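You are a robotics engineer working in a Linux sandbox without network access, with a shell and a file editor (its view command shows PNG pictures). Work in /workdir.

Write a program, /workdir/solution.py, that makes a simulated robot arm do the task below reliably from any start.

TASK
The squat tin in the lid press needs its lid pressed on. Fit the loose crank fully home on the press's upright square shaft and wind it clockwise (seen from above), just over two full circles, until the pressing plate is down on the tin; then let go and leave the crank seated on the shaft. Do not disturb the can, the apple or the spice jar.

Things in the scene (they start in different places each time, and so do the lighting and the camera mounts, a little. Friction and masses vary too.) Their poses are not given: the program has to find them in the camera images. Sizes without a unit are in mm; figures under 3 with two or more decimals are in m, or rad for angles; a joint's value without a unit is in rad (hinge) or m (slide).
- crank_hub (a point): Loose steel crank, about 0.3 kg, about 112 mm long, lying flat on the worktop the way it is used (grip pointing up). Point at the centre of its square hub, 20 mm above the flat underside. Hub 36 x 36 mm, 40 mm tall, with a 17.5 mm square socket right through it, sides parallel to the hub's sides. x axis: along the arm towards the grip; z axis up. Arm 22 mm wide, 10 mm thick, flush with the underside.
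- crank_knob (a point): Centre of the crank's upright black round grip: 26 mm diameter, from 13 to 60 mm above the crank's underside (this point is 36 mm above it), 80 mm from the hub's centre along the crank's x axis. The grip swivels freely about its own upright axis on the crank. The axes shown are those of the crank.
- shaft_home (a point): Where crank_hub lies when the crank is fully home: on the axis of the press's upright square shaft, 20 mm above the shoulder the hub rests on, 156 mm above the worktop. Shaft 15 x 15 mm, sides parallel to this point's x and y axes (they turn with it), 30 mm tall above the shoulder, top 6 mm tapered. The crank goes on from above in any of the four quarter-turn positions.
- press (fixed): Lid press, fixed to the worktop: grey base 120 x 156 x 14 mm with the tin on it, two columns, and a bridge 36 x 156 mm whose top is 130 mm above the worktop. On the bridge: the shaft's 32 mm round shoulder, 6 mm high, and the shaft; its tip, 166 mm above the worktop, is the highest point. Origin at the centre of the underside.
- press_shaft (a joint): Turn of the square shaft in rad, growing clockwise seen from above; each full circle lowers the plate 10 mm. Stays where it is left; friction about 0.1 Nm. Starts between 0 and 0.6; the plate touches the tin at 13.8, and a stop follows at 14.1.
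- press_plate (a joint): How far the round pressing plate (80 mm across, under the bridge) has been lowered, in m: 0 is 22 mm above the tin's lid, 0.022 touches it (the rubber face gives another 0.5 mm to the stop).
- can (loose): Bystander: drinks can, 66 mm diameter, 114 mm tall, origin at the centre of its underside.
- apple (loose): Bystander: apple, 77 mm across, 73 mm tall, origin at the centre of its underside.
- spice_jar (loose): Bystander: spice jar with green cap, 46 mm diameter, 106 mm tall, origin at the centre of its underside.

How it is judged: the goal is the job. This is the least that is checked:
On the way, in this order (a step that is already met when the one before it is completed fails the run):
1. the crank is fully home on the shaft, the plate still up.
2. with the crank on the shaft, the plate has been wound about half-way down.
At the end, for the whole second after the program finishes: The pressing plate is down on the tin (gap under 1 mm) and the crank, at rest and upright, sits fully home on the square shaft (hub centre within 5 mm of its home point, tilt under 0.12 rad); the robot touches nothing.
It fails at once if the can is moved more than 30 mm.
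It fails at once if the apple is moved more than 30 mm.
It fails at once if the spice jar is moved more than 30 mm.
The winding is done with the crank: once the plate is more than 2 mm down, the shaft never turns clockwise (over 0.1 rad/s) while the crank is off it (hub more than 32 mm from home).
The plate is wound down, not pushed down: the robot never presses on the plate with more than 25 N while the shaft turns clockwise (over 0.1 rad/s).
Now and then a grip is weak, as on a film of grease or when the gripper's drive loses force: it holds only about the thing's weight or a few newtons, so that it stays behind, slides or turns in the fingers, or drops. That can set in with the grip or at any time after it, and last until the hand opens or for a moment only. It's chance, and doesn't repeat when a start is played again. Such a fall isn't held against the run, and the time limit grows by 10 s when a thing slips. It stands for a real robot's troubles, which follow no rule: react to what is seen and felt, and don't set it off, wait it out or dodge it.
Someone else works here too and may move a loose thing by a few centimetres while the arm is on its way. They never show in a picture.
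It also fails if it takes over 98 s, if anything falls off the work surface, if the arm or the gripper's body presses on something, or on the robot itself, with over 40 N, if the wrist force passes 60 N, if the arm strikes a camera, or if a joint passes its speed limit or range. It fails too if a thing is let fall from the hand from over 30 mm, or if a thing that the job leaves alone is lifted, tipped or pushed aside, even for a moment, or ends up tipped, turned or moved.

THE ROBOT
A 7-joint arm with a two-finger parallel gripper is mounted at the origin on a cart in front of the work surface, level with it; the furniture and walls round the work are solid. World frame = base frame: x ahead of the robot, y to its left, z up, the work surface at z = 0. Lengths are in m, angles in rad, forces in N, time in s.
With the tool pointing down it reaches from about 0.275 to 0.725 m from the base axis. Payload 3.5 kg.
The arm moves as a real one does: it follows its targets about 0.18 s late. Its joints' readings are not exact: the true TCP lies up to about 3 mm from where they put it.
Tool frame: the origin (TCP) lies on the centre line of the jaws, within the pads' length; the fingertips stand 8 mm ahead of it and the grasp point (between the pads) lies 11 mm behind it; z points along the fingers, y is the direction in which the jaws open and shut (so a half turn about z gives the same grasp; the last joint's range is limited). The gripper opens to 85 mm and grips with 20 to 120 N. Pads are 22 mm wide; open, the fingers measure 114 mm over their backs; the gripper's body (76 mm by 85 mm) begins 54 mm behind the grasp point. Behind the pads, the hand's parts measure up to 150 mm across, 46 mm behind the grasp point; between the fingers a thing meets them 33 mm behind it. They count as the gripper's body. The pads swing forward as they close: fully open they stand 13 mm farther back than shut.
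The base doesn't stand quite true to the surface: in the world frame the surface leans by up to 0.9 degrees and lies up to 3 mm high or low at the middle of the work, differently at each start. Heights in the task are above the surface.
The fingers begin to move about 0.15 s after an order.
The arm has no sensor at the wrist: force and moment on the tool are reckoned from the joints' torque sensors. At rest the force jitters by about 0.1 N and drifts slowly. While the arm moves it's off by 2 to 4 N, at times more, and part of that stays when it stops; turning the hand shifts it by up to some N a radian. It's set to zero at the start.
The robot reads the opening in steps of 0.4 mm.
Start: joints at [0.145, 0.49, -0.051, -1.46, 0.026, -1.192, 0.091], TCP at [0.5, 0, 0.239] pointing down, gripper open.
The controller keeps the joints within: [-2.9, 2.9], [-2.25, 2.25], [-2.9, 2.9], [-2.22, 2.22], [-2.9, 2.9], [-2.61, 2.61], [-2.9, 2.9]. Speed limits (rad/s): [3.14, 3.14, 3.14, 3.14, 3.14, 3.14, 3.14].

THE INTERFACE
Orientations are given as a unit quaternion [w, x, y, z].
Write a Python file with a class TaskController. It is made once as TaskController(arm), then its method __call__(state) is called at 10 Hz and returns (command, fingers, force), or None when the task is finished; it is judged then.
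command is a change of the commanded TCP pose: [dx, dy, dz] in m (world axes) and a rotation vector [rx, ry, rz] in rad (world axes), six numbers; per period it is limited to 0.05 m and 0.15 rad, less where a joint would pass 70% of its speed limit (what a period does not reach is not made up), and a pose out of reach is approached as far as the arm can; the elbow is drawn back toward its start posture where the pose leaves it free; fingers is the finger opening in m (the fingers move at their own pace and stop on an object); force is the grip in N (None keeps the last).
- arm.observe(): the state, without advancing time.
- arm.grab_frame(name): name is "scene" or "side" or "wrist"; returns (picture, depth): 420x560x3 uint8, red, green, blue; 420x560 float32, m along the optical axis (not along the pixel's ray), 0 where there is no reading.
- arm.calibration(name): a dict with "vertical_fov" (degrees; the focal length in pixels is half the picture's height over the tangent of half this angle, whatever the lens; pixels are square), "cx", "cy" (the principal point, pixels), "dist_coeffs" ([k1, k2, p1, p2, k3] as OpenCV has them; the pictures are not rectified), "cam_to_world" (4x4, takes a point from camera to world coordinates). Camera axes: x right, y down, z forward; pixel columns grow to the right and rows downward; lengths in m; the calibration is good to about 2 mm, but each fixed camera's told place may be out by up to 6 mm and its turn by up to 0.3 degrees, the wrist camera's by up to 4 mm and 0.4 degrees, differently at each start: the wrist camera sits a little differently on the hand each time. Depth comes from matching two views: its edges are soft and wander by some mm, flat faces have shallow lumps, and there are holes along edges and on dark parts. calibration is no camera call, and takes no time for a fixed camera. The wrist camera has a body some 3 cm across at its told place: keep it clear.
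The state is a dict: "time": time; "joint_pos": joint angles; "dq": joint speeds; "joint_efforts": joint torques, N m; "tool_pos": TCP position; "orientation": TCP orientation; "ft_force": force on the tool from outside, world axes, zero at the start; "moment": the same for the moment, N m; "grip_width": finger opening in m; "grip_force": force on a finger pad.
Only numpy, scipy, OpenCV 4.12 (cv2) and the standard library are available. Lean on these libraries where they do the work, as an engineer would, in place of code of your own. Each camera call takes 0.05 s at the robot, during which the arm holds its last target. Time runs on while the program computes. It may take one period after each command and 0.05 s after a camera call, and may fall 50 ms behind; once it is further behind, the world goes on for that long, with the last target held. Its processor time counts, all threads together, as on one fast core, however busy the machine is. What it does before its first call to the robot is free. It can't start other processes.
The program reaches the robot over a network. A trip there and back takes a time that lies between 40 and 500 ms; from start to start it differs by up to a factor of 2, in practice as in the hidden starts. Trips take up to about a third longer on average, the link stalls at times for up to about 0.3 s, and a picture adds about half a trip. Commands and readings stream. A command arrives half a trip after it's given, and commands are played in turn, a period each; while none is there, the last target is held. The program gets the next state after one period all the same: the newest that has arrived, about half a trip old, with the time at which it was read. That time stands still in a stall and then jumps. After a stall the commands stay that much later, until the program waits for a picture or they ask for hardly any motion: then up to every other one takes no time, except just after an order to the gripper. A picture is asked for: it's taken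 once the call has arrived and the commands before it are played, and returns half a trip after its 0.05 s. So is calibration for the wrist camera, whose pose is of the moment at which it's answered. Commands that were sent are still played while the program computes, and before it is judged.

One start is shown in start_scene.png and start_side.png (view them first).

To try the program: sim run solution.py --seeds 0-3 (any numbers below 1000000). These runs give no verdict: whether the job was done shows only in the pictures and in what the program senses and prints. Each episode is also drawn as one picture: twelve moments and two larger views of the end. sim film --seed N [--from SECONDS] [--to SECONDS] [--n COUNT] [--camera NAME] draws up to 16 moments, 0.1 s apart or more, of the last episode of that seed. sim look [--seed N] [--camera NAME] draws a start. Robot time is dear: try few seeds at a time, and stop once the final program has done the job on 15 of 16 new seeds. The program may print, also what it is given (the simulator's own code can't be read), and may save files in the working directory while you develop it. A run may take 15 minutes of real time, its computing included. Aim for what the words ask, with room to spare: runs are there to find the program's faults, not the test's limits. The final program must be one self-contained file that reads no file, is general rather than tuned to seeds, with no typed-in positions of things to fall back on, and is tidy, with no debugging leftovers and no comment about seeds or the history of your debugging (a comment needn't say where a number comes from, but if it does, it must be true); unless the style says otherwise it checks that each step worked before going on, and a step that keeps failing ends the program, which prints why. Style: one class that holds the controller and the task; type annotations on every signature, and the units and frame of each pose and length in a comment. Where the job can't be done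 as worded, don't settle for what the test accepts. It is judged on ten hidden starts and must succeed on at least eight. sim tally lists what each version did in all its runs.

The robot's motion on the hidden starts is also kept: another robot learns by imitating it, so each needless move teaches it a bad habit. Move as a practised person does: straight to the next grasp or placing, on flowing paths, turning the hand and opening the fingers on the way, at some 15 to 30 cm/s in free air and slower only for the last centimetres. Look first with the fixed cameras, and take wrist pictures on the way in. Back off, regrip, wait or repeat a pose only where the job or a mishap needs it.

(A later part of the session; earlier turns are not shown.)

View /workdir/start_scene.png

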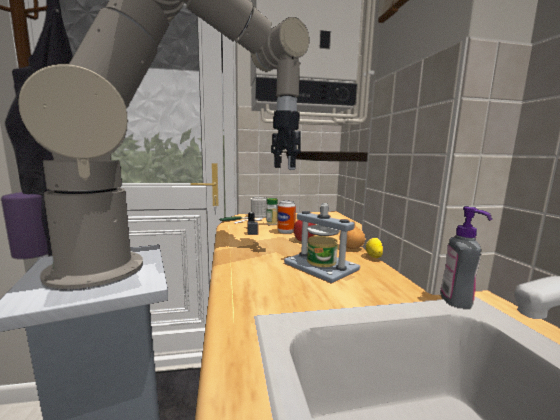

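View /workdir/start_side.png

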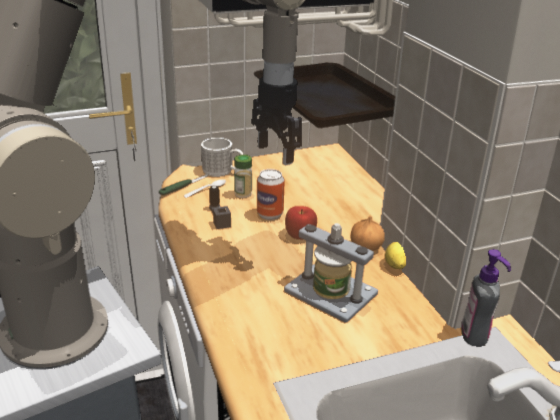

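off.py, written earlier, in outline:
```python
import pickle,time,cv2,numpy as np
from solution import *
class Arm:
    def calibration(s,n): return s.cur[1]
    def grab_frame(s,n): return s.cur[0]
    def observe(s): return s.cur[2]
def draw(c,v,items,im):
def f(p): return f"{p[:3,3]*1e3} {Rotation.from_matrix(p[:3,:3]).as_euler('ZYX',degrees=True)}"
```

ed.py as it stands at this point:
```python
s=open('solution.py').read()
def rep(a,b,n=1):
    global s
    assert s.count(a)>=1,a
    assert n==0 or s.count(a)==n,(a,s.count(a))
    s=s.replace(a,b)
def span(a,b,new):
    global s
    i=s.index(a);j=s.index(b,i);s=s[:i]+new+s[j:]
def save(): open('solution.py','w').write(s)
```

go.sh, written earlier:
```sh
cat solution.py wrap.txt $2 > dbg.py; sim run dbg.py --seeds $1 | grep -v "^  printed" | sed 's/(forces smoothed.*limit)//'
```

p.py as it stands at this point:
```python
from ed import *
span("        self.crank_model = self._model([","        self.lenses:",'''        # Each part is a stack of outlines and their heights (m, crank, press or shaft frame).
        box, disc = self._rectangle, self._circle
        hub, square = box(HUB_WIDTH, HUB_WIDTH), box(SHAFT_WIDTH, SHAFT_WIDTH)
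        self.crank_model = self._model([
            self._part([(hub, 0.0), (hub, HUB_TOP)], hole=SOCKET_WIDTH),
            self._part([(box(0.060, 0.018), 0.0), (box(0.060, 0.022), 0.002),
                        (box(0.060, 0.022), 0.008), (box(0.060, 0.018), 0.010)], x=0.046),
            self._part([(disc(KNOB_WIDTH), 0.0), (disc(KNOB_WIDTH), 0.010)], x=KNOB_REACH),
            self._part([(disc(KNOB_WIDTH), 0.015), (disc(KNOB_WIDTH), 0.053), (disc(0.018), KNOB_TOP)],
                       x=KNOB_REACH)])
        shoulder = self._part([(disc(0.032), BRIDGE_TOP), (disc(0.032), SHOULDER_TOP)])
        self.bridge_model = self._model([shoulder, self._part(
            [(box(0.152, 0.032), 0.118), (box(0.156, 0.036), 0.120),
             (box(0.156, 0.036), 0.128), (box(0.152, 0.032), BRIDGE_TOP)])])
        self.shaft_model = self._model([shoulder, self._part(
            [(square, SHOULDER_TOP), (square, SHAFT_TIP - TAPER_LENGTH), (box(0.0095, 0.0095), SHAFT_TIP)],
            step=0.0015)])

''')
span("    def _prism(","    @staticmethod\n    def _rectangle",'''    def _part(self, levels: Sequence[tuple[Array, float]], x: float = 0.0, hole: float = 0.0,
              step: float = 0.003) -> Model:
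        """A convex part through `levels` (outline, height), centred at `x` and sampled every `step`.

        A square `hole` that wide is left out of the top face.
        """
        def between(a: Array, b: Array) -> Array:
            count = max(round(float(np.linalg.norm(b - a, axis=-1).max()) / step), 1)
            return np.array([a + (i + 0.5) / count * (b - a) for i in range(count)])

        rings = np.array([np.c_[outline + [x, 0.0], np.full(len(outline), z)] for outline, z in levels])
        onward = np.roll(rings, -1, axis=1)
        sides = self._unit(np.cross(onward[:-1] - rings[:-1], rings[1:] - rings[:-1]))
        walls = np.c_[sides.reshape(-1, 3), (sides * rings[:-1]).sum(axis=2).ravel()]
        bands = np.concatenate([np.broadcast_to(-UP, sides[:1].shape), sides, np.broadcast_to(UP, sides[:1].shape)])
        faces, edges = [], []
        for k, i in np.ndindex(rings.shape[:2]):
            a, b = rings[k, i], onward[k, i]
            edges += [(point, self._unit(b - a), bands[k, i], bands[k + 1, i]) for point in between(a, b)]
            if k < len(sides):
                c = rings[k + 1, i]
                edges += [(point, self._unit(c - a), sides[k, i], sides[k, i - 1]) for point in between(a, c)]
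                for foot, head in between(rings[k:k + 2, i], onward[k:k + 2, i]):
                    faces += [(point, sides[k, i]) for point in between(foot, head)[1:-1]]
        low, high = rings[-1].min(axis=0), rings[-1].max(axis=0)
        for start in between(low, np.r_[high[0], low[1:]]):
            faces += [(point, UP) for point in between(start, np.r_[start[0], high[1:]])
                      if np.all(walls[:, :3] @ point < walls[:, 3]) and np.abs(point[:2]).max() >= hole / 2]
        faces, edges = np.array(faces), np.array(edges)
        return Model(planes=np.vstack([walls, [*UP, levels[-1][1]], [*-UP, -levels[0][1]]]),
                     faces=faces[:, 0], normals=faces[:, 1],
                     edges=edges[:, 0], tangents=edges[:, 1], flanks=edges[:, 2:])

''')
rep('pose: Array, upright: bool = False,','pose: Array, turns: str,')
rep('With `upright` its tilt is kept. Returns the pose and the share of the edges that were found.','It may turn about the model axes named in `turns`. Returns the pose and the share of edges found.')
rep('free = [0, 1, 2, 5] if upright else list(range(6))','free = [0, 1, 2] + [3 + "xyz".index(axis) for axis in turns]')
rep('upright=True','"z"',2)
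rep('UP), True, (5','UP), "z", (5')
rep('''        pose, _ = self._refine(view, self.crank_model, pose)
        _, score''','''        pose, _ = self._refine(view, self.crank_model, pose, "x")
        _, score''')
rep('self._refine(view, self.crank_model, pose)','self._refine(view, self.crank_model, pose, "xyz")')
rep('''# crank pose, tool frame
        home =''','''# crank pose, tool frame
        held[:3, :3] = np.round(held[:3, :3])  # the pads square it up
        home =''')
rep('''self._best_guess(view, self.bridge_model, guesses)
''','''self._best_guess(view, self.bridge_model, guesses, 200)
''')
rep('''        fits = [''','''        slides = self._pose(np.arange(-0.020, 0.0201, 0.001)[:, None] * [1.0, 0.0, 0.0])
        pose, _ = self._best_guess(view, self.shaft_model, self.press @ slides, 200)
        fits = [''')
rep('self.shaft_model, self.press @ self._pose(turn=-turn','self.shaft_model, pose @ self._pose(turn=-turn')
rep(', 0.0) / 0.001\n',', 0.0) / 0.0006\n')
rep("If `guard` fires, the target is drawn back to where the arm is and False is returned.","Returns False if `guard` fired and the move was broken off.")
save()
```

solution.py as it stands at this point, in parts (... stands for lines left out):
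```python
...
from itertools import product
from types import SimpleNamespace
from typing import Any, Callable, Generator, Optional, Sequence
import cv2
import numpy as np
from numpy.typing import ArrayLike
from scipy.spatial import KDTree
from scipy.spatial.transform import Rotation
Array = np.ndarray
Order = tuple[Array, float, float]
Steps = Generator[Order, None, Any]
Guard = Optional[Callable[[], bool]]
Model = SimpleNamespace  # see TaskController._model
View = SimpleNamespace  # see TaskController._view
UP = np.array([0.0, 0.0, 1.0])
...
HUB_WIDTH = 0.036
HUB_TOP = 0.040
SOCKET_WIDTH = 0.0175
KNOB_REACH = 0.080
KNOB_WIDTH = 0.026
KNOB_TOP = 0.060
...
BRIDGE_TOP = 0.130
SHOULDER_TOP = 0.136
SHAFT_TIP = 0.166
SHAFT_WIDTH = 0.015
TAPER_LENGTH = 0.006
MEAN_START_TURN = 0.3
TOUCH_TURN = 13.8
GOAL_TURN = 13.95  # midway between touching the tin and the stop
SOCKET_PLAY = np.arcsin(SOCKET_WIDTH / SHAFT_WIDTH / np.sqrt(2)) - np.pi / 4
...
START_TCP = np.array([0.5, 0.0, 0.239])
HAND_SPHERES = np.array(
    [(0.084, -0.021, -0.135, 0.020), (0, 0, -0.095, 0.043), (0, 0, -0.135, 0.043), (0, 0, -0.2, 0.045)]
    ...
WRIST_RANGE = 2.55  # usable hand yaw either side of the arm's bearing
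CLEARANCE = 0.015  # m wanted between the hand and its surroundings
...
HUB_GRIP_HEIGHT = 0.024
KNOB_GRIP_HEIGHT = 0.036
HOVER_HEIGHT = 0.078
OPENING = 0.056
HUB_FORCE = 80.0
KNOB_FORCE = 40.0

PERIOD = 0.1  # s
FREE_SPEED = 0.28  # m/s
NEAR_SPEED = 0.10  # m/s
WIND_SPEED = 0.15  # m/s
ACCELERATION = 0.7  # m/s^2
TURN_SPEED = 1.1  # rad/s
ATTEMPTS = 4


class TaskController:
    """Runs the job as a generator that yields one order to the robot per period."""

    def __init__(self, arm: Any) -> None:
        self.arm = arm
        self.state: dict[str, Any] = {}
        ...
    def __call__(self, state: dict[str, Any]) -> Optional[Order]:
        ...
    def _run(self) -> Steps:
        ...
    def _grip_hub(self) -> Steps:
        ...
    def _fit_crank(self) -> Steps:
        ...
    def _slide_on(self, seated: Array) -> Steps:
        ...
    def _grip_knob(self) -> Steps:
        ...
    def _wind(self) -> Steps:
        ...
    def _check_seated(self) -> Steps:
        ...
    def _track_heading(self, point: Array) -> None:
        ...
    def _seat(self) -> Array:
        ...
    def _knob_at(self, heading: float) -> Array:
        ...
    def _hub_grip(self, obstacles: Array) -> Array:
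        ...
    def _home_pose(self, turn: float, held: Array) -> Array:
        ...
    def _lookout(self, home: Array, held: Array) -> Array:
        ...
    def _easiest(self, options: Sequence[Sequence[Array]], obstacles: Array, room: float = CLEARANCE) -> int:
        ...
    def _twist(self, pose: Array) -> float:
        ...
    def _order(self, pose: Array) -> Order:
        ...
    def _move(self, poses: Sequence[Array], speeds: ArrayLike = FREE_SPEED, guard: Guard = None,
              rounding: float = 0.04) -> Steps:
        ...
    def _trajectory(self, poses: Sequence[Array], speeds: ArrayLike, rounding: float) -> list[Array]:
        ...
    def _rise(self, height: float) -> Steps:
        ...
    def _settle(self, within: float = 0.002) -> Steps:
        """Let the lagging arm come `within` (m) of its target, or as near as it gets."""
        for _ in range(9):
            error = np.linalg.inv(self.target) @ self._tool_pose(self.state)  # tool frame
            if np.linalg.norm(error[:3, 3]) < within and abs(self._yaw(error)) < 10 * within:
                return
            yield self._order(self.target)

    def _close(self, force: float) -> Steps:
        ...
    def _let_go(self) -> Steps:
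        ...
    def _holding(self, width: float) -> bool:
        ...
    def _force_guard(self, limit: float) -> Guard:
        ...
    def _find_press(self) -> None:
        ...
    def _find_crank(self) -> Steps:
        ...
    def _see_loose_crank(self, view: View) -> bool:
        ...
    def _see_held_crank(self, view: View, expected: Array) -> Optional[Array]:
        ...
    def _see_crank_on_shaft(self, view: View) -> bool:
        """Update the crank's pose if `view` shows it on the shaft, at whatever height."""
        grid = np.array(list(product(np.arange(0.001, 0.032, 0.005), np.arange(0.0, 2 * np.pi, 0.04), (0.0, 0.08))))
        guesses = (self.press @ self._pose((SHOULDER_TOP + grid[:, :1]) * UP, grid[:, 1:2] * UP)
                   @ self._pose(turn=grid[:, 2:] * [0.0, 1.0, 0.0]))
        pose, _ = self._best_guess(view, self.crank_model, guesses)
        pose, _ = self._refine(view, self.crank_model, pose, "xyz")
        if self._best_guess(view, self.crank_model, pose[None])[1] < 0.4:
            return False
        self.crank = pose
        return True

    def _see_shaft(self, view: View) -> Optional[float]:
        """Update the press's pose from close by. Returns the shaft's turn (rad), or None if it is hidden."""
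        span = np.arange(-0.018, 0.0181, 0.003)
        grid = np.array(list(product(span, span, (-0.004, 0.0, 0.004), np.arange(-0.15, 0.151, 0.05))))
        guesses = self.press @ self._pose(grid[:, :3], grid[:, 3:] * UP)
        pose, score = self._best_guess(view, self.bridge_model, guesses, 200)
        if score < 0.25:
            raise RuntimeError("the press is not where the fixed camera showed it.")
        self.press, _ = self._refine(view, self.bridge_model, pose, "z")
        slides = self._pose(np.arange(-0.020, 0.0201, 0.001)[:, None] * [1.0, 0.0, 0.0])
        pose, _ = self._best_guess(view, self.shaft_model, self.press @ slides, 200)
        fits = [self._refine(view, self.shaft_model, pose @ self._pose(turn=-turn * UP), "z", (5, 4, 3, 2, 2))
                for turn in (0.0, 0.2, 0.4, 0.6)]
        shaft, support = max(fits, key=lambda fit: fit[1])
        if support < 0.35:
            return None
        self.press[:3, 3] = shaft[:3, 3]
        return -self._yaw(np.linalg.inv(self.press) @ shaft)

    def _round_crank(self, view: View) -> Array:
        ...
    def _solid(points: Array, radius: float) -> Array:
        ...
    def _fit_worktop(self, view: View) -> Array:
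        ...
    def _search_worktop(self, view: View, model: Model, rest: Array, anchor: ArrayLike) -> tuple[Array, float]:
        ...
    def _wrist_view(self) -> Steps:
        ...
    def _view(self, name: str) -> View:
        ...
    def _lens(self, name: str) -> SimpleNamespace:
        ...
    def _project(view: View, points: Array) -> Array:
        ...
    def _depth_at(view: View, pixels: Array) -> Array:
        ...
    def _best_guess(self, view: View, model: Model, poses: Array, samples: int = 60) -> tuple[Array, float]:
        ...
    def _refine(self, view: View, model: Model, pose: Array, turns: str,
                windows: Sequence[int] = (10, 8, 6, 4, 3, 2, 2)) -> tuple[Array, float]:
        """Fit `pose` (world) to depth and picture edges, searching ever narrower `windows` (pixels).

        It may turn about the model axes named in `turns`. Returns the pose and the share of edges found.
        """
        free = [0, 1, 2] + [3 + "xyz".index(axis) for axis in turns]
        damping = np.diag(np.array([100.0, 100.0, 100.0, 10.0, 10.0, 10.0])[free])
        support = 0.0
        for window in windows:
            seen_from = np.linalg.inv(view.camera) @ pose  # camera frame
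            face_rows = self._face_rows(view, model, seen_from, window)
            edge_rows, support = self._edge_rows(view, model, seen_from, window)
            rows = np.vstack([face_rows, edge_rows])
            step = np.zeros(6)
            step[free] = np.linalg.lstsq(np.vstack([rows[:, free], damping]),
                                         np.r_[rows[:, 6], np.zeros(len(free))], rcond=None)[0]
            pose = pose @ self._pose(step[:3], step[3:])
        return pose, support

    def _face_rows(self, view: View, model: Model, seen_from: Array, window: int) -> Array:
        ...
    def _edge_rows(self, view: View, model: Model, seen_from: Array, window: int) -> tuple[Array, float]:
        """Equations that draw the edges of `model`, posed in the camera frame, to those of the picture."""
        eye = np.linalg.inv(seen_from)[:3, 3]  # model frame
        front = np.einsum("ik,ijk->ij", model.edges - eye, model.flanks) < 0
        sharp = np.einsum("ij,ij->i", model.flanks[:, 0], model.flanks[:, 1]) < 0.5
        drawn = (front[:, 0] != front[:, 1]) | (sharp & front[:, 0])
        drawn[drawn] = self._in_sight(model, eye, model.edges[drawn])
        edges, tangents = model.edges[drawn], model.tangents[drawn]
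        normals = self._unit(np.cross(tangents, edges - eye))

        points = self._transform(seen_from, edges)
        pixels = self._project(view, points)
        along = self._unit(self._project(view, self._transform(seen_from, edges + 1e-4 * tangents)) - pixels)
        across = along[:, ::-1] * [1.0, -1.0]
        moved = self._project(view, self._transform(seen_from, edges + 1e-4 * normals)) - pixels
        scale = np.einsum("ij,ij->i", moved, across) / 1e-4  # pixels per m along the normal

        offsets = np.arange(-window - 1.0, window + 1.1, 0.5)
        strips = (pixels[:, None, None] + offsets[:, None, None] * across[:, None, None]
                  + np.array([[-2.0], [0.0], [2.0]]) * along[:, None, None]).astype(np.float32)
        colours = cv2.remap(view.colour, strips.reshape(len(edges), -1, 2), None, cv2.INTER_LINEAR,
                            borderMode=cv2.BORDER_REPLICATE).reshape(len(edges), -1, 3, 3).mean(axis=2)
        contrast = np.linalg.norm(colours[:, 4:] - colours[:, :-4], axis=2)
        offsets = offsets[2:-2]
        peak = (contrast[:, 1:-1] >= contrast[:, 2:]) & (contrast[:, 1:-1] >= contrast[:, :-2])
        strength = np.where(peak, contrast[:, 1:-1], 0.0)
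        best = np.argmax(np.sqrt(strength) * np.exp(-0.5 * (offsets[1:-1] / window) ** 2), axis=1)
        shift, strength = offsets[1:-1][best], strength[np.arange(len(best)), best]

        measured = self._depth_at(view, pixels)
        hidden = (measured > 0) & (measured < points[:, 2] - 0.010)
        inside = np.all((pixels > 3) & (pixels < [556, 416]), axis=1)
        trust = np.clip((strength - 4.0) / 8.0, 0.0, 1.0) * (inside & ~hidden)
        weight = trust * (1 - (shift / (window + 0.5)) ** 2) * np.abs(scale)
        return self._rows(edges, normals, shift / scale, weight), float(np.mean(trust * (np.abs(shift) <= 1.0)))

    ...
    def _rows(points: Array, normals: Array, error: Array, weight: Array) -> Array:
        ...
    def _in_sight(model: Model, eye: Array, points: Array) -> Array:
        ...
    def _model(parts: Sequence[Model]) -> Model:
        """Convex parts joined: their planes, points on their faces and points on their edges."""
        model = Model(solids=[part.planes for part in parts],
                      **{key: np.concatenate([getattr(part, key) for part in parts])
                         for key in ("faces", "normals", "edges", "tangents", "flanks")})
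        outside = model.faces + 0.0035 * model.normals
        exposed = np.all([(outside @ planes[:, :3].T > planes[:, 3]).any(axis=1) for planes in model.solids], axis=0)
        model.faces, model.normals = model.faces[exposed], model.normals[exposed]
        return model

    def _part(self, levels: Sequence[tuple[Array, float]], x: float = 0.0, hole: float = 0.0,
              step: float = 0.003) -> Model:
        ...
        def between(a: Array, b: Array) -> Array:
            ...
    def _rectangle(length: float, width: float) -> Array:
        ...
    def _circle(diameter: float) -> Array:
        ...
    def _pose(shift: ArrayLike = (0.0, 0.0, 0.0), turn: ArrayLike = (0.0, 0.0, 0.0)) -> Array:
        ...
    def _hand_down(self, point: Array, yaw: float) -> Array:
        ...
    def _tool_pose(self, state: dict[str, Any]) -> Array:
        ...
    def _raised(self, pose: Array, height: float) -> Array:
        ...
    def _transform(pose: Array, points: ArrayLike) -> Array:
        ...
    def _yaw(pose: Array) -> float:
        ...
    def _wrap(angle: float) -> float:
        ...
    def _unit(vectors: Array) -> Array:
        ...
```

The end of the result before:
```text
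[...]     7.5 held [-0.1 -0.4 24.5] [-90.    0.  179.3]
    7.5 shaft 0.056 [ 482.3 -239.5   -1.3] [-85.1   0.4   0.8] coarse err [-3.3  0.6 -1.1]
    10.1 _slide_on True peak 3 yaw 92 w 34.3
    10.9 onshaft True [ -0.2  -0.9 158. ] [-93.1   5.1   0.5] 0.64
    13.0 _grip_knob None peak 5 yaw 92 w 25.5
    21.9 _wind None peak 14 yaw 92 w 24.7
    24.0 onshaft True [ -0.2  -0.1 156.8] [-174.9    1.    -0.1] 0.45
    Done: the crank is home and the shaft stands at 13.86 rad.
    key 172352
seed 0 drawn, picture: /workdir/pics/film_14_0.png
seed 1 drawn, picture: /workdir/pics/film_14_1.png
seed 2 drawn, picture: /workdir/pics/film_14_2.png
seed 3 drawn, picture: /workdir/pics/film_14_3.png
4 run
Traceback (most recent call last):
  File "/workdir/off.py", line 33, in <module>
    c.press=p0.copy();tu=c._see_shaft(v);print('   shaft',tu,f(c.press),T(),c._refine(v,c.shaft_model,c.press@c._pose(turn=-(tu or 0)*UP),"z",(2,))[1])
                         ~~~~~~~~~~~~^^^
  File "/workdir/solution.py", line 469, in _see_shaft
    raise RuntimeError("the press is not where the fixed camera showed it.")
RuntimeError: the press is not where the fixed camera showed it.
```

```bash
cd /workdir; cat > rp.py <<'E'
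from off import *
import sys
def load(k):
    log,pics,cal,fits=pickle.load(open(f'data/r_{k}.pkl','rb'));a=Arm();c=TaskController(a)
    for n,(cc,st) in cal.items(): a.cur=(None,cc,st);c.lenses[n]=c._lens(n)
    def view(i): n,fr,st=pics[i];a.cur=(fr,None,st);return c._view(n)
    return c,log,pics,fits,view
if __name__=='__main__':
  r1=[];r2=[];r3=[]
  for k in sys.argv[1:]:
    c,log,pics,fits,view=load(k)
    i,m,p=[x for x in fits if x[1]=='shaft_model'][0];v=view(i);im=pics[i][1][0]
    u,w=c._project(v,c._transform(np.linalg.inv(v.camera)@p,UP*.145)).astype(int)
    r1.append(cv2.resize(draw(c,v,[(c.shaft_model,p)],im)[2*w-90:2*w+90,2*u-90:2*u+90],(450,450)))
    r2.append(cv2.resize(cv2.normalize(im[w-45:w+45,u-45:u+45,::-1],None,0,255,cv2.NORM_MINMAX),(450,450),interpolation=cv2.INTER_CUBIC))
    i,m,p=fits[5];r3.append(cv2.resize(draw(c,view(i),[(c.crank_model,p)],pics[i][1][0]),(450,338),interpolation=cv2.INTER_AREA))
    for d in np.arange(-.3,.31,.1):
        q,s=c._refine(v,c.shaft_model,p@c._pose(turn=d*UP),'z',(5,4,3,2,2));print('%.3f/%.2f'%(c._yaw(np.linalg.inv(p)@q),s),end=' ')
    print()
  cv2.imwrite('a.png',np.vstack([np.hstack(r) for r in(r1,r2,r3)]))
E
python3 rp.py 160027 132587 139663 172352
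```

View /workdir/a.png

View /workdir/pics/film_14_0.png

```text
-0.294/0.10 -0.236/0.08 -0.127/0.13 -0.036/0.15 -0.061/0.15 0.177/0.19 0.304/0.17 
-0.280/0.19 -0.230/0.23 -0.139/0.12 0.083/0.16 0.086/0.19 0.151/0.21 0.305/0.14 
-0.221/0.15 -0.209/0.15 -0.030/0.18 -0.045/0.17 0.104/0.20 0.179/0.19 0.289/0.22 
-0.305/0.13 -0.197/0.11 -0.148/0.10 0.073/0.16 0.074/0.16 0.080/0.17 0.381/0.17
```

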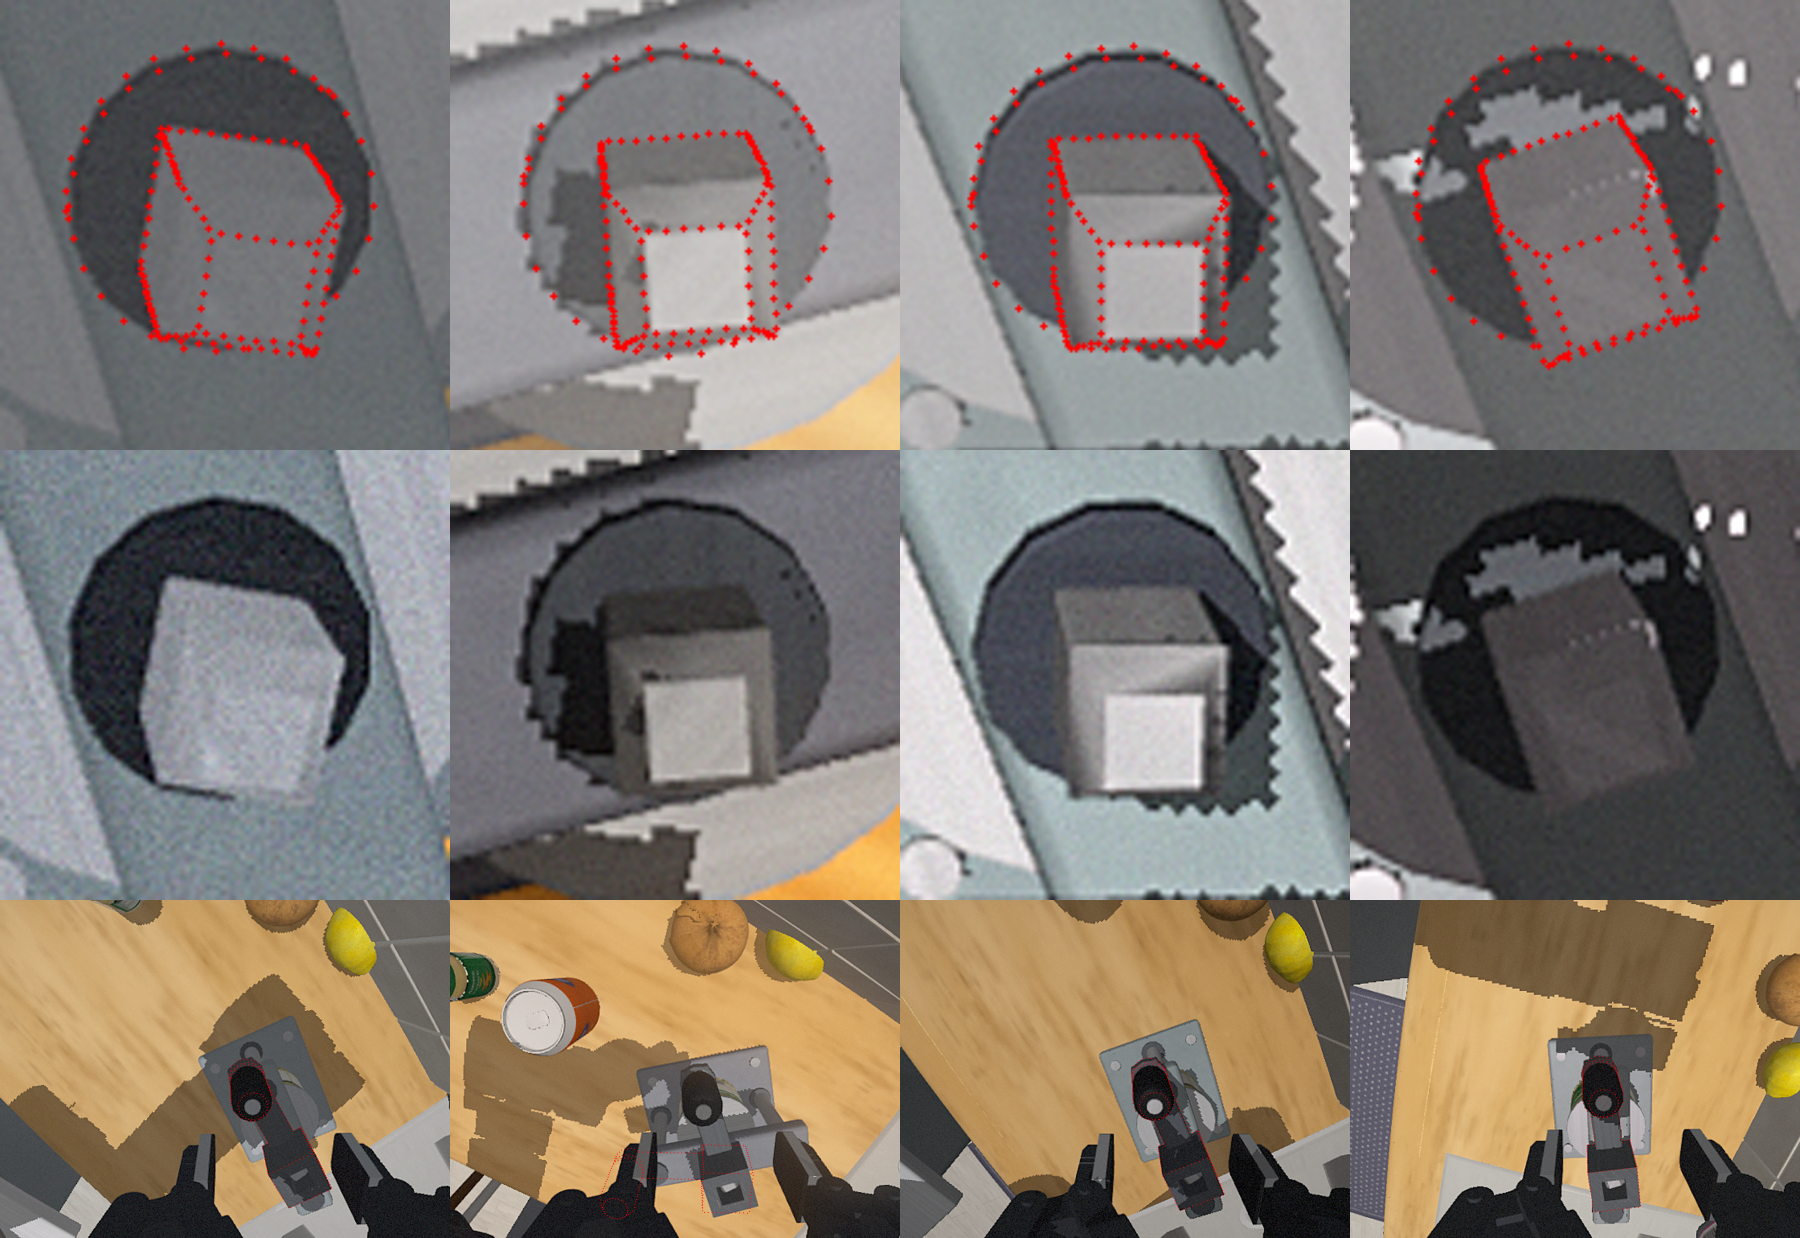

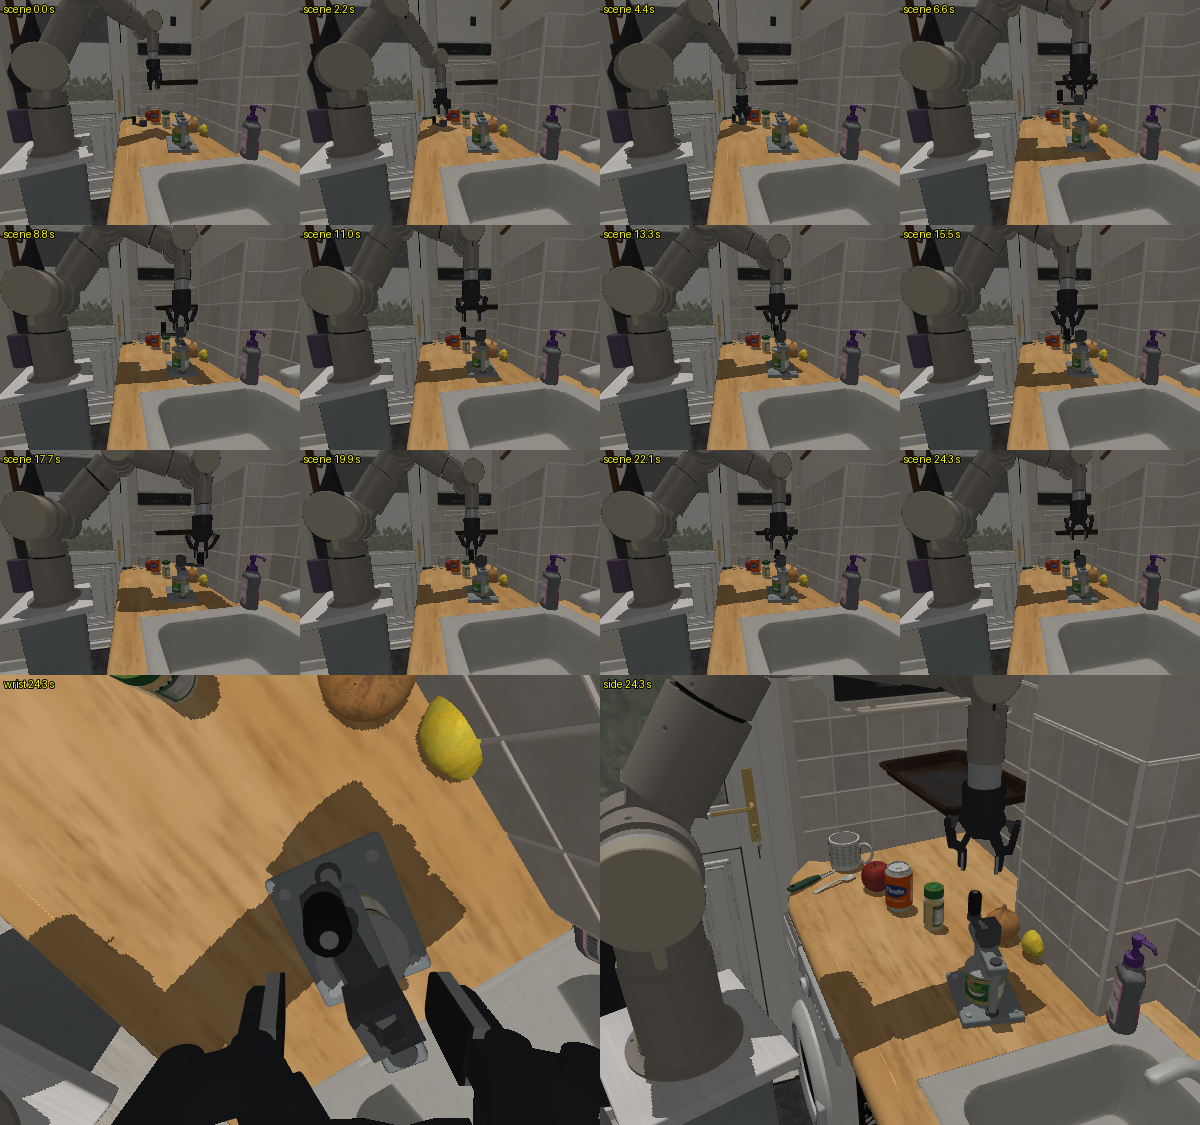

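```bash
cd /workdir; cat > t.py <<'E'
from rp import *
for k in (160027,132587,139663,172352):
    c,log,pics,fits,view=load(k)
    i,m,p=[x for x in fits if x[1]=='shaft_model'][0];v=view(i)
    for d in np.arange(-.3,.31,.1):
        q,s=c._refine(v,c.shaft_model,p@c._pose(turn=d*UP),'z',(5,4,3,2,2));print('%.3f/%.2f'%(c._yaw(np.linalg.inv(p)@q),s),end=' ')
    print()
    for i,m,q in fits:
        if m!='crank_model':continue
        v=view(i);M=c.crank_model;P=c._transform(np.linalg.inv(v.camera)@q,M.faces[M.normals[:,2]>.75]);d=c._depth_at(v,c._project(v,P));e=(d-P[:,2])[d>0]*1e3
        print('  ',i,'holes %.2f'%(d==0).mean(),np.percentile(e,[10,25,50,75,90]),'support %.2f'%c._refine(v,M,q,'z',(2,))[1])
    if k in(160027,132587):
      seat=c._transform(p,UP*.136);L=[l for l in log if l[2]=='_wind'];j=[id(l) for l in log].index(id(L[-1]))
      for st,T,ph in L[:-12:4]+log[j-11:j+6]:
        d=st['tool_pos']-seat;a=np.arctan2(d[1],d[0]);F=st['ft_force'];e=T[:3,3]-seat
        print('%.1f ang %.3f cmd %.3f r %.1f rc %.1f z %.1f  Fr %.1f Ft %.1f Fz %.1f w %.1f'%(st['time'],a,np.arctan2(e[1],e[0]),1e3*np.hypot(*d[:2]),1e3*np.hypot(*e[:2]),d[2]*1e3,F[0]*np.cos(a)+F[1]*np.sin(a),-F[0]*np.sin(a)+F[1]*np.cos(a),F[2],st['grip_width']*1e3))
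      print('final crank yaw',c._yaw(fits[-1][2]))
E
python3 t.py
```

```text
-0.102/0.67 -0.064/0.71 -0.005/0.71 -0.004/0.73 0.006/0.74 0.029/0.70 0.060/0.64 
   1 holes 0.09 [-26.9  -5.8  -0.4   0.7   2.2] support 0.81
   2 holes 0.17 [-24.6  -1.9  -0.2   0.6   1.4] support 0.76
   3 holes 0.08 [-20.5  -2.9  -0.2   0.4   0.8] support 0.62
   4 holes 0.09 [-16.9  -1.5  -0.2   0.5   1.1] support 0.70
   5 holes 0.17 [-53.3 -41.4  -0.7   0.4   1.4] support 0.74
12.2 ang 2.215 cmd 2.184 r 81.4 rc 81.2 z 34.2  Fr 5.3 Ft 5.0 Fz 3.8 w 24.7
12.6 ang 2.200 cmd 1.695 r 81.5 rc 79.8 z 33.8  Fr 6.0 Ft 5.5 Fz 5.9 w 24.7
13.0 ang 1.749 cmd 0.939 r 80.8 rc 79.6 z 35.4  Fr 6.9 Ft 8.2 Fz 1.9 w 24.7
13.4 ang 1.026 cmd 0.187 r 81.2 rc 80.0 z 35.6  Fr -0.9 Ft 10.8 Fz 3.0 w 24.7
13.8 ang 0.304 cmd -0.562 r 81.3 rc 80.3 z 34.9  Fr -1.7 Ft 5.3 Fz 8.0 w 24.7
14.2 ang -0.495 cmd -1.306 r 80.6 rc 80.6 z 34.8  Fr -2.3 Ft -0.6 Fz 11.3 w 24.7
14.6 ang -1.240 cmd -2.049 r 80.5 rc 80.3 z 33.9  Fr 3.5 Ft -3.2 Fz 10.4 w 24.7
15.0 ang -1.991 cmd -2.795 r 80.5 rc 79.9 z 34.5  Fr 7.0 Ft -2.3 Fz 4.7 w 24.7
15.4 ang -2.687 cmd 2.738 r 80.1 rc 79.2 z 35.9  Fr 12.8 Ft 0.6 Fz 4.5 w 24.7
15.8 ang 2.825 cmd 1.982 r 79.6 rc 78.9 z 36.7  Fr 17.2 Ft 5.3 Fz 7.3 w 24.7
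16.2 ang 2.061 cmd 1.224 r 79.3 rc 78.8 z 37.5  Fr 10.4 Ft 9.1 Fz 5.9 w 24.7
16.6 ang 1.346 cmd 0.465 r 79.8 rc 79.2 z 37.2  Fr 0.9 Ft 8.7 Fz 2.9 w 24.7
17.0 ang 0.530 cmd -0.288 r 80.5 rc 80.0 z 35.8  Fr -2.6 Ft 6.3 Fz 6.2 w 24.7
17.4 ang -0.219 cmd -1.033 r 80.6 rc 80.9 z 35.2  Fr -1.2 Ft 0.5 Fz 8.1 w 24.7
17.8 ang -0.968 cmd -1.772 r 80.6 rc 81.1 z 34.3  Fr -1.8 Ft -2.5 Fz 13.2 w 24.7
18.2 ang -1.693 cmd -2.512 r 80.5 rc 80.8 z 34.7  Fr 5.7 Ft -5.3 Fz 6.2 w 24.7
18.6 ang -2.437 cmd 3.027 r 80.3 rc 79.9 z 35.8  Fr 9.9 Ft -1.1 Fz 1.5 w 24.7
19.0 ang 3.114 cmd 2.274 r 79.8 rc 78.9 z 36.9  Fr 14.6 Ft 4.6 Fz 4.8 w 24.7
19.4 ang 2.346 cmd 1.580 r 79.5 rc 78.4 z 37.8  Fr 11.9 Ft 6.7 Fz 3.6 w 24.7
19.8 ang 1.644 cmd 1.170 r 79.4 rc 78.4 z 37.7  Fr 5.7 Ft 9.3 Fz 3.4 w 24.7
19.9 ang 1.505 cmd 1.118 r 79.6 rc 78.4 z 37.6  Fr 1.7 Ft 8.1 Fz 3.3 w 24.7
20.0 ang 1.380 cmd 1.094 r 79.7 rc 78.4 z 37.4  Fr 1.3 Ft 9.3 Fz 2.0 w 24.7
20.1 ang 1.291 cmd 1.094 r 79.7 rc 78.4 z 37.4  Fr 0.9 Ft 8.8 Fz 2.8 w 24.7
20.2 ang 1.216 cmd 1.094 r 79.6 rc 78.4 z 37.6  Fr 1.4 Ft 8.3 Fz 1.5 w 24.7
20.3 ang 1.162 cmd 1.094 r 79.6 rc 78.4 z 37.6  Fr 1.7 Ft 10.0 Fz 1.2 w 24.7
20.4 ang 1.130 cmd 1.094 r 79.7 rc 78.4 z 37.5  Fr 1.7 Ft 11.6 Fz 3.0 w 24.7
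20.5 ang 1.124 cmd 1.094 r 79.7 rc 78.4 z 37.4  Fr 2.2 Ft 11.3 Fz 2.7 w 24.7
20.6 ang 1.120 cmd 1.094 r 79.7 rc 78.4 z 37.5  Fr 2.3 Ft 11.5 Fz 2.5 w 24.7
20.7 ang 1.118 cmd 1.094 r 79.7 rc 78.4 z 37.5  Fr 2.5 Ft 11.7 Fz 1.9 w 24.7
20.8 ang 1.118 cmd 1.094 r 79.7 rc 78.4 z 37.5  Fr 2.2 Ft 11.6 Fz 2.1 w 24.7
20.9 ang 1.117 cmd 1.094 r 79.7 rc 78.4 z 37.5  Fr 2.0 Ft 11.7 Fz 2.2 w 24.7
21.0 ang 1.117 cmd 1.094 r 79.7 rc 78.4 z 37.5  Fr 2.2 Ft 11.9 Fz 2.3 w 24.7
21.1 ang 1.118 cmd 1.094 r 79.7 rc 78.4 z 37.5  Fr 2.2 Ft 11.9 Fz 2.3 w 24.7
21.2 ang 1.117 cmd 1.094 r 79.6 rc 78.4 z 37.5  Fr 2.1 Ft 11.8 Fz 2.1 w 24.7
21.3 ang 1.117 cmd 1.094 r 79.7 rc 78.4 z 37.5  Fr 2.3 Ft 11.9 Fz 1.8 w 24.7
21.4 ang 1.105 cmd 1.094 r 78.1 rc 78.4 z 37.7  Fr -2.2 Ft 4.8 Fz -0.2 w 35.5
final crank yaw 1.1706879809092299
-0.045/0.73 0.000/0.77 0.013/0.79 0.027/0.78 0.029/0.77 0.032/0.75 0.047/0.81 
   1 holes 0.20 [-28.5  -2.6  -0.1   0.8   2.4] support 0.81
   2 holes 0.12 [-22.3  -1.3  -0.2   0.5   1.5] support 0.83
   3 holes 0.06 [-20.8  -2.1  -0.2   0.4   1.1] support 0.62
   4 holes 0.08 [-18.7  -1.7  -0.3   0.5   1.3] support 0.77
   5 holes 0.11 [-154.4 -141.8   -0.7   11.2   16.9] support 0.16
   6 holes 0.02 [-48.2 -44.9  -0.3   0.6   1.4] support 0.85
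12.2 ang 1.830 cmd 1.792 r 79.1 rc 81.3 z 34.3  Fr -7.2 Ft -0.8 Fz 1.6 w 24.7
12.6 ang 1.810 cmd 1.304 r 79.0 rc 80.4 z 34.2  Fr -3.0 Ft 0.5 Fz 5.4 w 24.7
13.0 ang 1.388 cmd 0.554 r 78.6 rc 80.4 z 34.5  Fr -2.9 Ft 1.3 Fz 0.8 w 24.7
13.4 ang 0.640 cmd -0.185 r 80.4 rc 80.4 z 33.8  Fr 7.0 Ft 4.5 Fz 4.0 w 24.7
13.8 ang -0.097 cmd -0.926 r 82.0 rc 79.4 z 34.7  Fr 11.4 Ft 6.2 Fz 8.2 w 24.7
14.2 ang -0.802 cmd -1.677 r 82.7 rc 78.4 z 35.7  Fr 15.0 Ft 7.6 Fz 12.5 w 24.7
14.6 ang -1.609 cmd -2.443 r 82.2 rc 77.9 z 37.5  Fr 11.8 Ft 4.1 Fz 13.6 w 24.7
15.0 ang -2.324 cmd 3.073 r 81.0 rc 78.6 z 38.0  Fr 9.8 Ft 4.0 Fz 8.4 w 24.7
15.4 ang -3.096 cmd 2.318 r 78.9 rc 80.2 z 38.3  Fr 3.4 Ft 1.3 Fz 5.1 w 24.7
15.8 ang 2.390 cmd 1.576 r 77.1 rc 81.5 z 39.1  Fr -8.5 Ft 1.9 Fz -6.5 w 24.3
16.2 ang 1.672 cmd 0.843 r 77.0 rc 81.9 z 37.6  Fr -10.0 Ft 1.3 Fz -3.0 w 24.3
16.6 ang 0.918 cmd 0.109 r 78.8 rc 81.2 z 35.7  Fr -1.7 Ft 3.5 Fz 4.2 w 24.3
17.0 ang 0.207 cmd -0.630 r 81.1 rc 79.5 z 35.2  Fr 7.7 Ft 4.4 Fz 8.3 w 24.3
17.4 ang -0.541 cmd -1.385 r 82.5 rc 77.7 z 36.1  Fr 14.4 Ft 6.6 Fz 9.7 w 24.3
17.8 ang -1.288 cmd -2.155 r 82.5 rc 76.8 z 37.9  Fr 15.6 Ft 6.3 Fz 8.5 w 24.7
18.2 ang -2.072 cmd -2.931 r 81.4 rc 77.6 z 38.5  Fr 13.0 Ft 3.7 Fz 8.2 w 24.3
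18.6 ang -2.829 cmd 2.591 r 79.5 rc 79.7 z 38.7  Fr 7.4 Ft 1.7 Fz 5.3 w 24.3
19.0 ang 2.690 cmd 1.849 r 77.7 rc 81.7 z 39.0  Fr -7.4 Ft 1.6 Fz -6.0 w 24.3
19.4 ang 1.948 cmd 1.133 r 76.8 rc 82.6 z 38.7  Fr -12.0 Ft 1.6 Fz -7.6 w 24.3
19.8 ang 1.212 cmd 0.644 r 78.0 rc 82.4 z 36.4  Fr -8.4 Ft 1.4 Fz 0.8 w 24.3
20.0 ang 0.926 cmd 0.511 r 78.9 rc 82.1 z 35.7  Fr -5.2 Ft 2.3 Fz 4.4 w 24.3
20.1 ang 0.815 cmd 0.476 r 79.3 rc 82.1 z 35.5  Fr -2.4 Ft 2.9 Fz 4.7 w 24.3
20.2 ang 0.710 cmd 0.475 r 79.6 rc 82.0 z 35.4  Fr -3.7 Ft 2.6 Fz 5.3 w 24.3
20.3 ang 0.613 cmd 0.475 r 80.0 rc 82.0 z 35.2  Fr -0.9 Ft 3.9 Fz 4.5 w 24.3
20.4 ang 0.555 cmd 0.475 r 80.2 rc 82.0 z 35.3  Fr -0.1 Ft 2.7 Fz 4.4 w 24.3
20.5 ang 0.512 cmd 0.475 r 80.3 rc 82.0 z 35.2  Fr 0.1 Ft 1.9 Fz 6.8 w 24.3
20.6 ang 0.497 cmd 0.475 r 80.4 rc 82.0 z 35.2  Fr -0.6 Ft 1.4 Fz 6.8 w 24.3
20.7 ang 0.495 cmd 0.475 r 80.4 rc 82.0 z 35.2  Fr -1.1 Ft 1.7 Fz 7.2 w 24.3
20.8 ang 0.494 cmd 0.475 r 80.4 rc 82.0 z 35.2  Fr -1.3 Ft 1.9 Fz 7.3 w 24.3
20.9 ang 0.493 cmd 0.475 r 80.4 rc 82.0 z 35.2  Fr -1.4 Ft 2.0 Fz 7.1 w 24.3
21.0 ang 0.493 cmd 0.475 r 80.4 rc 82.0 z 35.2  Fr -1.7 Ft 2.1 Fz 7.3 w 24.3
21.1 ang 0.492 cmd 0.475 r 80.4 rc 82.0 z 35.1  Fr -1.7 Ft 1.8 Fz 7.5 w 24.3
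21.2 ang 0.492 cmd 0.475 r 80.4 rc 82.0 z 35.1  Fr -1.6 Ft 1.6 Fz 7.5 w 24.3
21.3 ang 0.491 cmd 0.475 r 80.5 rc 82.0 z 35.1  Fr -2.0 Ft 2.1 Fz 7.3 w 24.3
21.4 ang 0.491 cmd 0.475 r 80.5 rc 82.0 z 35.1  Fr -2.2 Ft 2.1 Fz 7.6 w 24.3
21.5 ang 0.491 cmd 0.475 r 80.5 rc 82.0 z 35.1  Fr -2.0 Ft 2.2 Fz 7.8 w 24.3
21.6 ang 0.496 cmd 0.475 r 81.1 rc 82.0 z 34.5  Fr 0.8 Ft 1.0 Fz 1.1 w 36.7
final crank yaw 0.5566056010719229
-0.173/0.53 -0.010/0.78 -0.007/0.77 -0.010/0.78 0.001/0.79 0.001/0.79 0.002/0.77 
   1 holes 0.07 [-28.4  -4.   -0.2   0.9   4.6] support 0.87
   2 holes 0.09 [-28.9  -1.5  -0.2   0.5   1.2] support 0.81
   3 holes 0.09 [-21.6  -2.9  -0.2   0.5   1. ] support 0.63
   4 holes 0.08 [-20.7  -1.7  -0.2   0.4   1.2] support 0.80
   5 holes 0.12 [-52.9 -36.3  -0.5   0.7   2.5] support 0.81
-0.020/0.68 -0.002/0.77 0.002/0.78 0.002/0.78 0.004/0.78 0.006/0.78 0.013/0.77 
   1 holes 0.15 [-29.3  -7.5  -0.3   1.    3.3] support 0.79
   2 holes 0.06 [-21.3  -1.8  -0.3   0.5   1.1] support 0.73
   3 holes 0.09 [-24.2  -2.5  -0.2   0.4   1. ] support 0.63
   4 holes 0.05 [-22.2  -2.6  -0.3   0.4   1.1] support 0.72
   5 holes 0.07 [-53.5 -39.3  -0.6   0.6   2.4] support 0.79
```

```bash
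cd /workdir; cat > p.py <<'E'
from ed import *
rep('0.0035 * model.normals','0.0055 * model.normals')
rep('''            if np.linalg.norm(error[:3, 3]) < within and abs(self._yaw(error)) < 10 * within:
''','''            distance = max(np.linalg.norm(error[:3, 3]), 0.1 * abs(self._yaw(error)))
            if distance < within or (distance < 0.006 and np.abs(self.state["dq"]).max() < 0.02):
''')
rep('''        pose, _ = self._refine(view, self.crank_model, pose, "x")
        _, score = self._best_guess(view, self.crank_model, pose[None])
        return np.linalg.inv(view.tool) @ pose if score > 0.4 else None
''','''        pose, support = self._refine(view, self.crank_model, pose, "x")
        if support < MIN_SUPPORT:
            return None
        # The jaws centre the hub, so whatever offset shows across them is the camera mount's error.
        held = np.linalg.inv(view.tool) @ pose
        correction = self._pose([0.0, -held[1, 3], 0.0])  # tool frame
        view.lens.mount = correction @ view.lens.mount
        view.camera = view.tool @ view.lens.mount
        return correction @ held
''')
rep('''        pose, _ = self._refine(view, self.crank_model, pose, "xyz")
        if self._best_guess(view, self.crank_model, pose[None])[1] < 0.4:
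''','''        pose, support = self._refine(view, self.crank_model, pose, "xyz")
        if support < MIN_SUPPORT:
''')
rep('support < 0.35','support < MIN_SUPPORT')
rep('ATTEMPTS = 4\n','ATTEMPTS = 4\nMIN_SUPPORT = 0.38  # share of a model\'s edges that the picture must show for a fit to count\n')
rep('''4, 3, 2, 2)) -> tuple''','''4, 3, 2, 2), depth_noise: float = 0.0006) -> tuple''')
rep('seen_from, window)\n            edge_rows','seen_from, window) / depth_noise\n            edge_rows')
rep(', 0.0) / 0.0006\n',', 0.0)\n')
rep('''UP), "z", (5, 4, 3, 2, 2))
                for''','''UP), "z",
                             (5, 5, 4, 4, 3, 3, 2, 2), depth_noise=0.003) for''')
rep('''Returns the pose and the share of edges found.''','''A depth error of `depth_noise` (m) weighs
        as much as one pixel. Returns the pose and the share of the edges that were found.''')
rep('model.flanks[:, 1]) < 0.5','model.flanks[:, 1]) < 0.5')
save()
E
python3 p.py; python3 off.py 2>&1 | grep shaft;  python3 t.py | grep /; cat > t2.py <<'E'
from rp import *
for k in (160027,132587,139663,172352):
    c,log,pics,fits,view=load(k);c.press=[x for x in fits if x[1]=='shaft_model'][0][2]
    for i in range(4,len(pics)): print(c._see_crank_on_shaft(view(i)),f(np.linalg.inv(c.press)@c.crank))
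E
python3 t2.py
cat > stop.txt <<'E'
def _wind2(s):
    global GOAL_TURN
    GOAL_TURN=13.6
    yield from _Base._wind(s)
    h=s.zero_heading-13.6;off=s.target[:3,3]-s._knob_at(h);f0=s.state['ft_force']
    for i in range(90):
        h-=.01;p=s.target.copy();p[:3,3]=s._knob_at(h)+off
        yield s._order(p)
        s._track_heading(s.state['tool_pos']);ft=(s.state['ft_force']-f0)@[-np.sin(h),np.cos(h),0]
        if i%3==0: print('%.2f:%.0f'%(s.zero_heading-s.heading,ft),end=' ')
        if ft>14:break
    print()
TaskController._wind=_wind2
E
bash go.sh 4-6 stop.txt
```

```text
   shaft 0.4778851222559338 [ 507.6 -236.2    2.3] [-117.4    0.7   -0.5] 0.152s 0.7795891761779785
   shaft 0.512727178425958 [ 508.4 -236.     2.5] [-117.3    0.7   -0.5] 0.119s 0.679726779460907
   shaft None [ 509.6 -236.     3.8] [-117.3    0.7   -0.5] 0.109s 0.15520252287387848
   shaft 0.17647034622738603 [ 502.1 -155.5    1.4] [-64.1   0.5  -0.7] 0.137s 0.8513959050178528
   shaft 0.18640236064942714 [ 502.4 -155.     1.8] [-64.    0.5  -0.7] 0.117s 0.836176335811615
   shaft None [ 503.9 -154.7    3.1] [-64.    0.5  -0.7] 0.112s 0.16564732789993286
-0.102/0.67 -0.064/0.71 -0.005/0.71 -0.004/0.73 0.006/0.74 0.029/0.70 0.060/0.64 
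-0.045/0.73 0.000/0.77 0.013/0.79 0.027/0.78 0.029/0.77 0.032/0.75 0.047/0.81 
-0.173/0.53 -0.010/0.78 -0.007/0.77 -0.010/0.78 0.001/0.79 0.001/0.79 0.002/0.77 
-0.020/0.68 -0.002/0.77 0.002/0.78 0.002/0.78 0.004/0.78 0.006/0.78 0.013/0.77 
True [  0.1   0.2 137.3] [-90.8   3.5   0.6]
True [  0.3   0.1 136.2] [-151.     1.     0.5]
True [ -0.    0.2 137. ] [-179.8    2.8   -0.3]
True [  0.6  -0.2 137. ] [107.1  -0.1  -0.3]
True [ -0.4  -0.9 136. ] [107.1   0.2  -0. ]
True [ -0.1   0.2 137.5] [-90.1   4.7  -0.1]
True [ -0.2   0.1 136.8] [-155.7    0.6   -0. ]
True [ -0.    0.7 138. ] [-89.9   4.9   0.2]
True [  0.2   0.  136.8] [-171.7    1.    -0.1]
seed 4: stopped at 6.48 s: the arm or the gripper's body pressed on something with over 40 N (arm wrist2 on boiler_c0) (6.48 s, 0.05 s of it while the program computed)
  peaks : {'wrist_N': 10.02, 'joint_speed': 0.24}
    0.8 loose True [440.5 150.4   1.8] [148.7  -0.5   0.3]
    3.2 loose True [441.6 150.8   1.3] [149.1  -0.5   0.3]
    4.9 _grip_hub None peak 6 yaw 59 w 34.7
seed 5: ran (29.5 s, 0.36 s of it while the program computed)
  peaks : {'wrist_N': 23.72, 'joint_speed': 0.22}
    0.6 loose True [444.1  91.5  -2.2] [74.1 -0.7  0.2]
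    2.4 loose True [444.2  89.   -1.7] [73.2 -0.7  0.2]
    3.8 _grip_hub None peak 4 yaw -17 w 34.7
    6.4 held [ 0.2  0.  23.5] [ -90.     0.  -179.9]
    6.4 shaft 0.079 [ 521.6 -174.5   -5.1] [-102.2    0.7   -0.2] coarse err [-13.1  -2.9  -0.8]
    9.1 _slide_on True peak 4 yaw -17 w 34.7
    9.9 onshaft True [ -1.7   0.2 158. ] [175.2   5.2  -0.5] 0.74
    12.0 _grip_knob None peak 4 yaw 13 w 25.1
    13.58:-0 13.58:-1 13.61:-1 13.64:-1 13.68:-1 13.71:-0 13.74:0 13.77:-0 13.80:-0 13.84:-2 13.86:0 13.88:1 13.90:2 13.93:3 13.95:5 13.97:7 13.99:8 14.02:10 14.04:11 14.06:13 
    28.1 onshaft True [ -2.5  -0.  156.9] [88.4  0.4 -0.2] 0.45
    Done: the crank is home and the shaft stands at 13.98 rad.
    key 131474
seed 6: ran (29.64 s, 0.25 s of it while the program computed)
  peaks : {'wrist_N': 18.95, 'joint_speed': 0.27}
    0.5 loose True [455.8 130.6   7.9] [131.6  -0.7   0.3]
    2.8 loose True [457.7 130.5   7.3] [131.3  -0.7   0.3]
    4.1 _grip_hub None peak 6 yaw 41 w 34.3
    7.2 held [ 0.3  0.  24.1] [ -90.     0.  -179.4]
    7.2 shaft 0.587 [ 505.4 -227.2    5.9] [83.2 -0.2  0.8] coarse err [-3.3 -4.9 -0.4]
    9.8 _slide_on True peak 4 yaw 50 w 34.3
    10.4 onshaft True [  0.6   0.7 157. ] [56.3  3.3  0.1] 0.81
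    12.6 _grip_knob None peak 5 yaw 50 w 24.7
    13.59:-0 13.60:0 13.63:-1 13.65:-1 13.68:-1 13.71:1 13.74:1 13.78:1 13.80:0 13.83:1 13.86:1 13.89:0 13.91:1 13.93:3 13.96:6 13.98:9 14.00:10 14.03:11 14.05:13 
    28.3 onshaft True [  0.   -0.6 156.6] [0.2 0.5 0.4] 0.64
    Done: the crank is home and the shaft stands at 13.95 rad.
    key 148716
seed 4 drawn, picture: /workdir/pics/film_17_4.png
seed 5 drawn, picture: /workdir/pics/film_17_5.png
seed 6 drawn, picture: /workdir/pics/film_17_6.png
3 run
```

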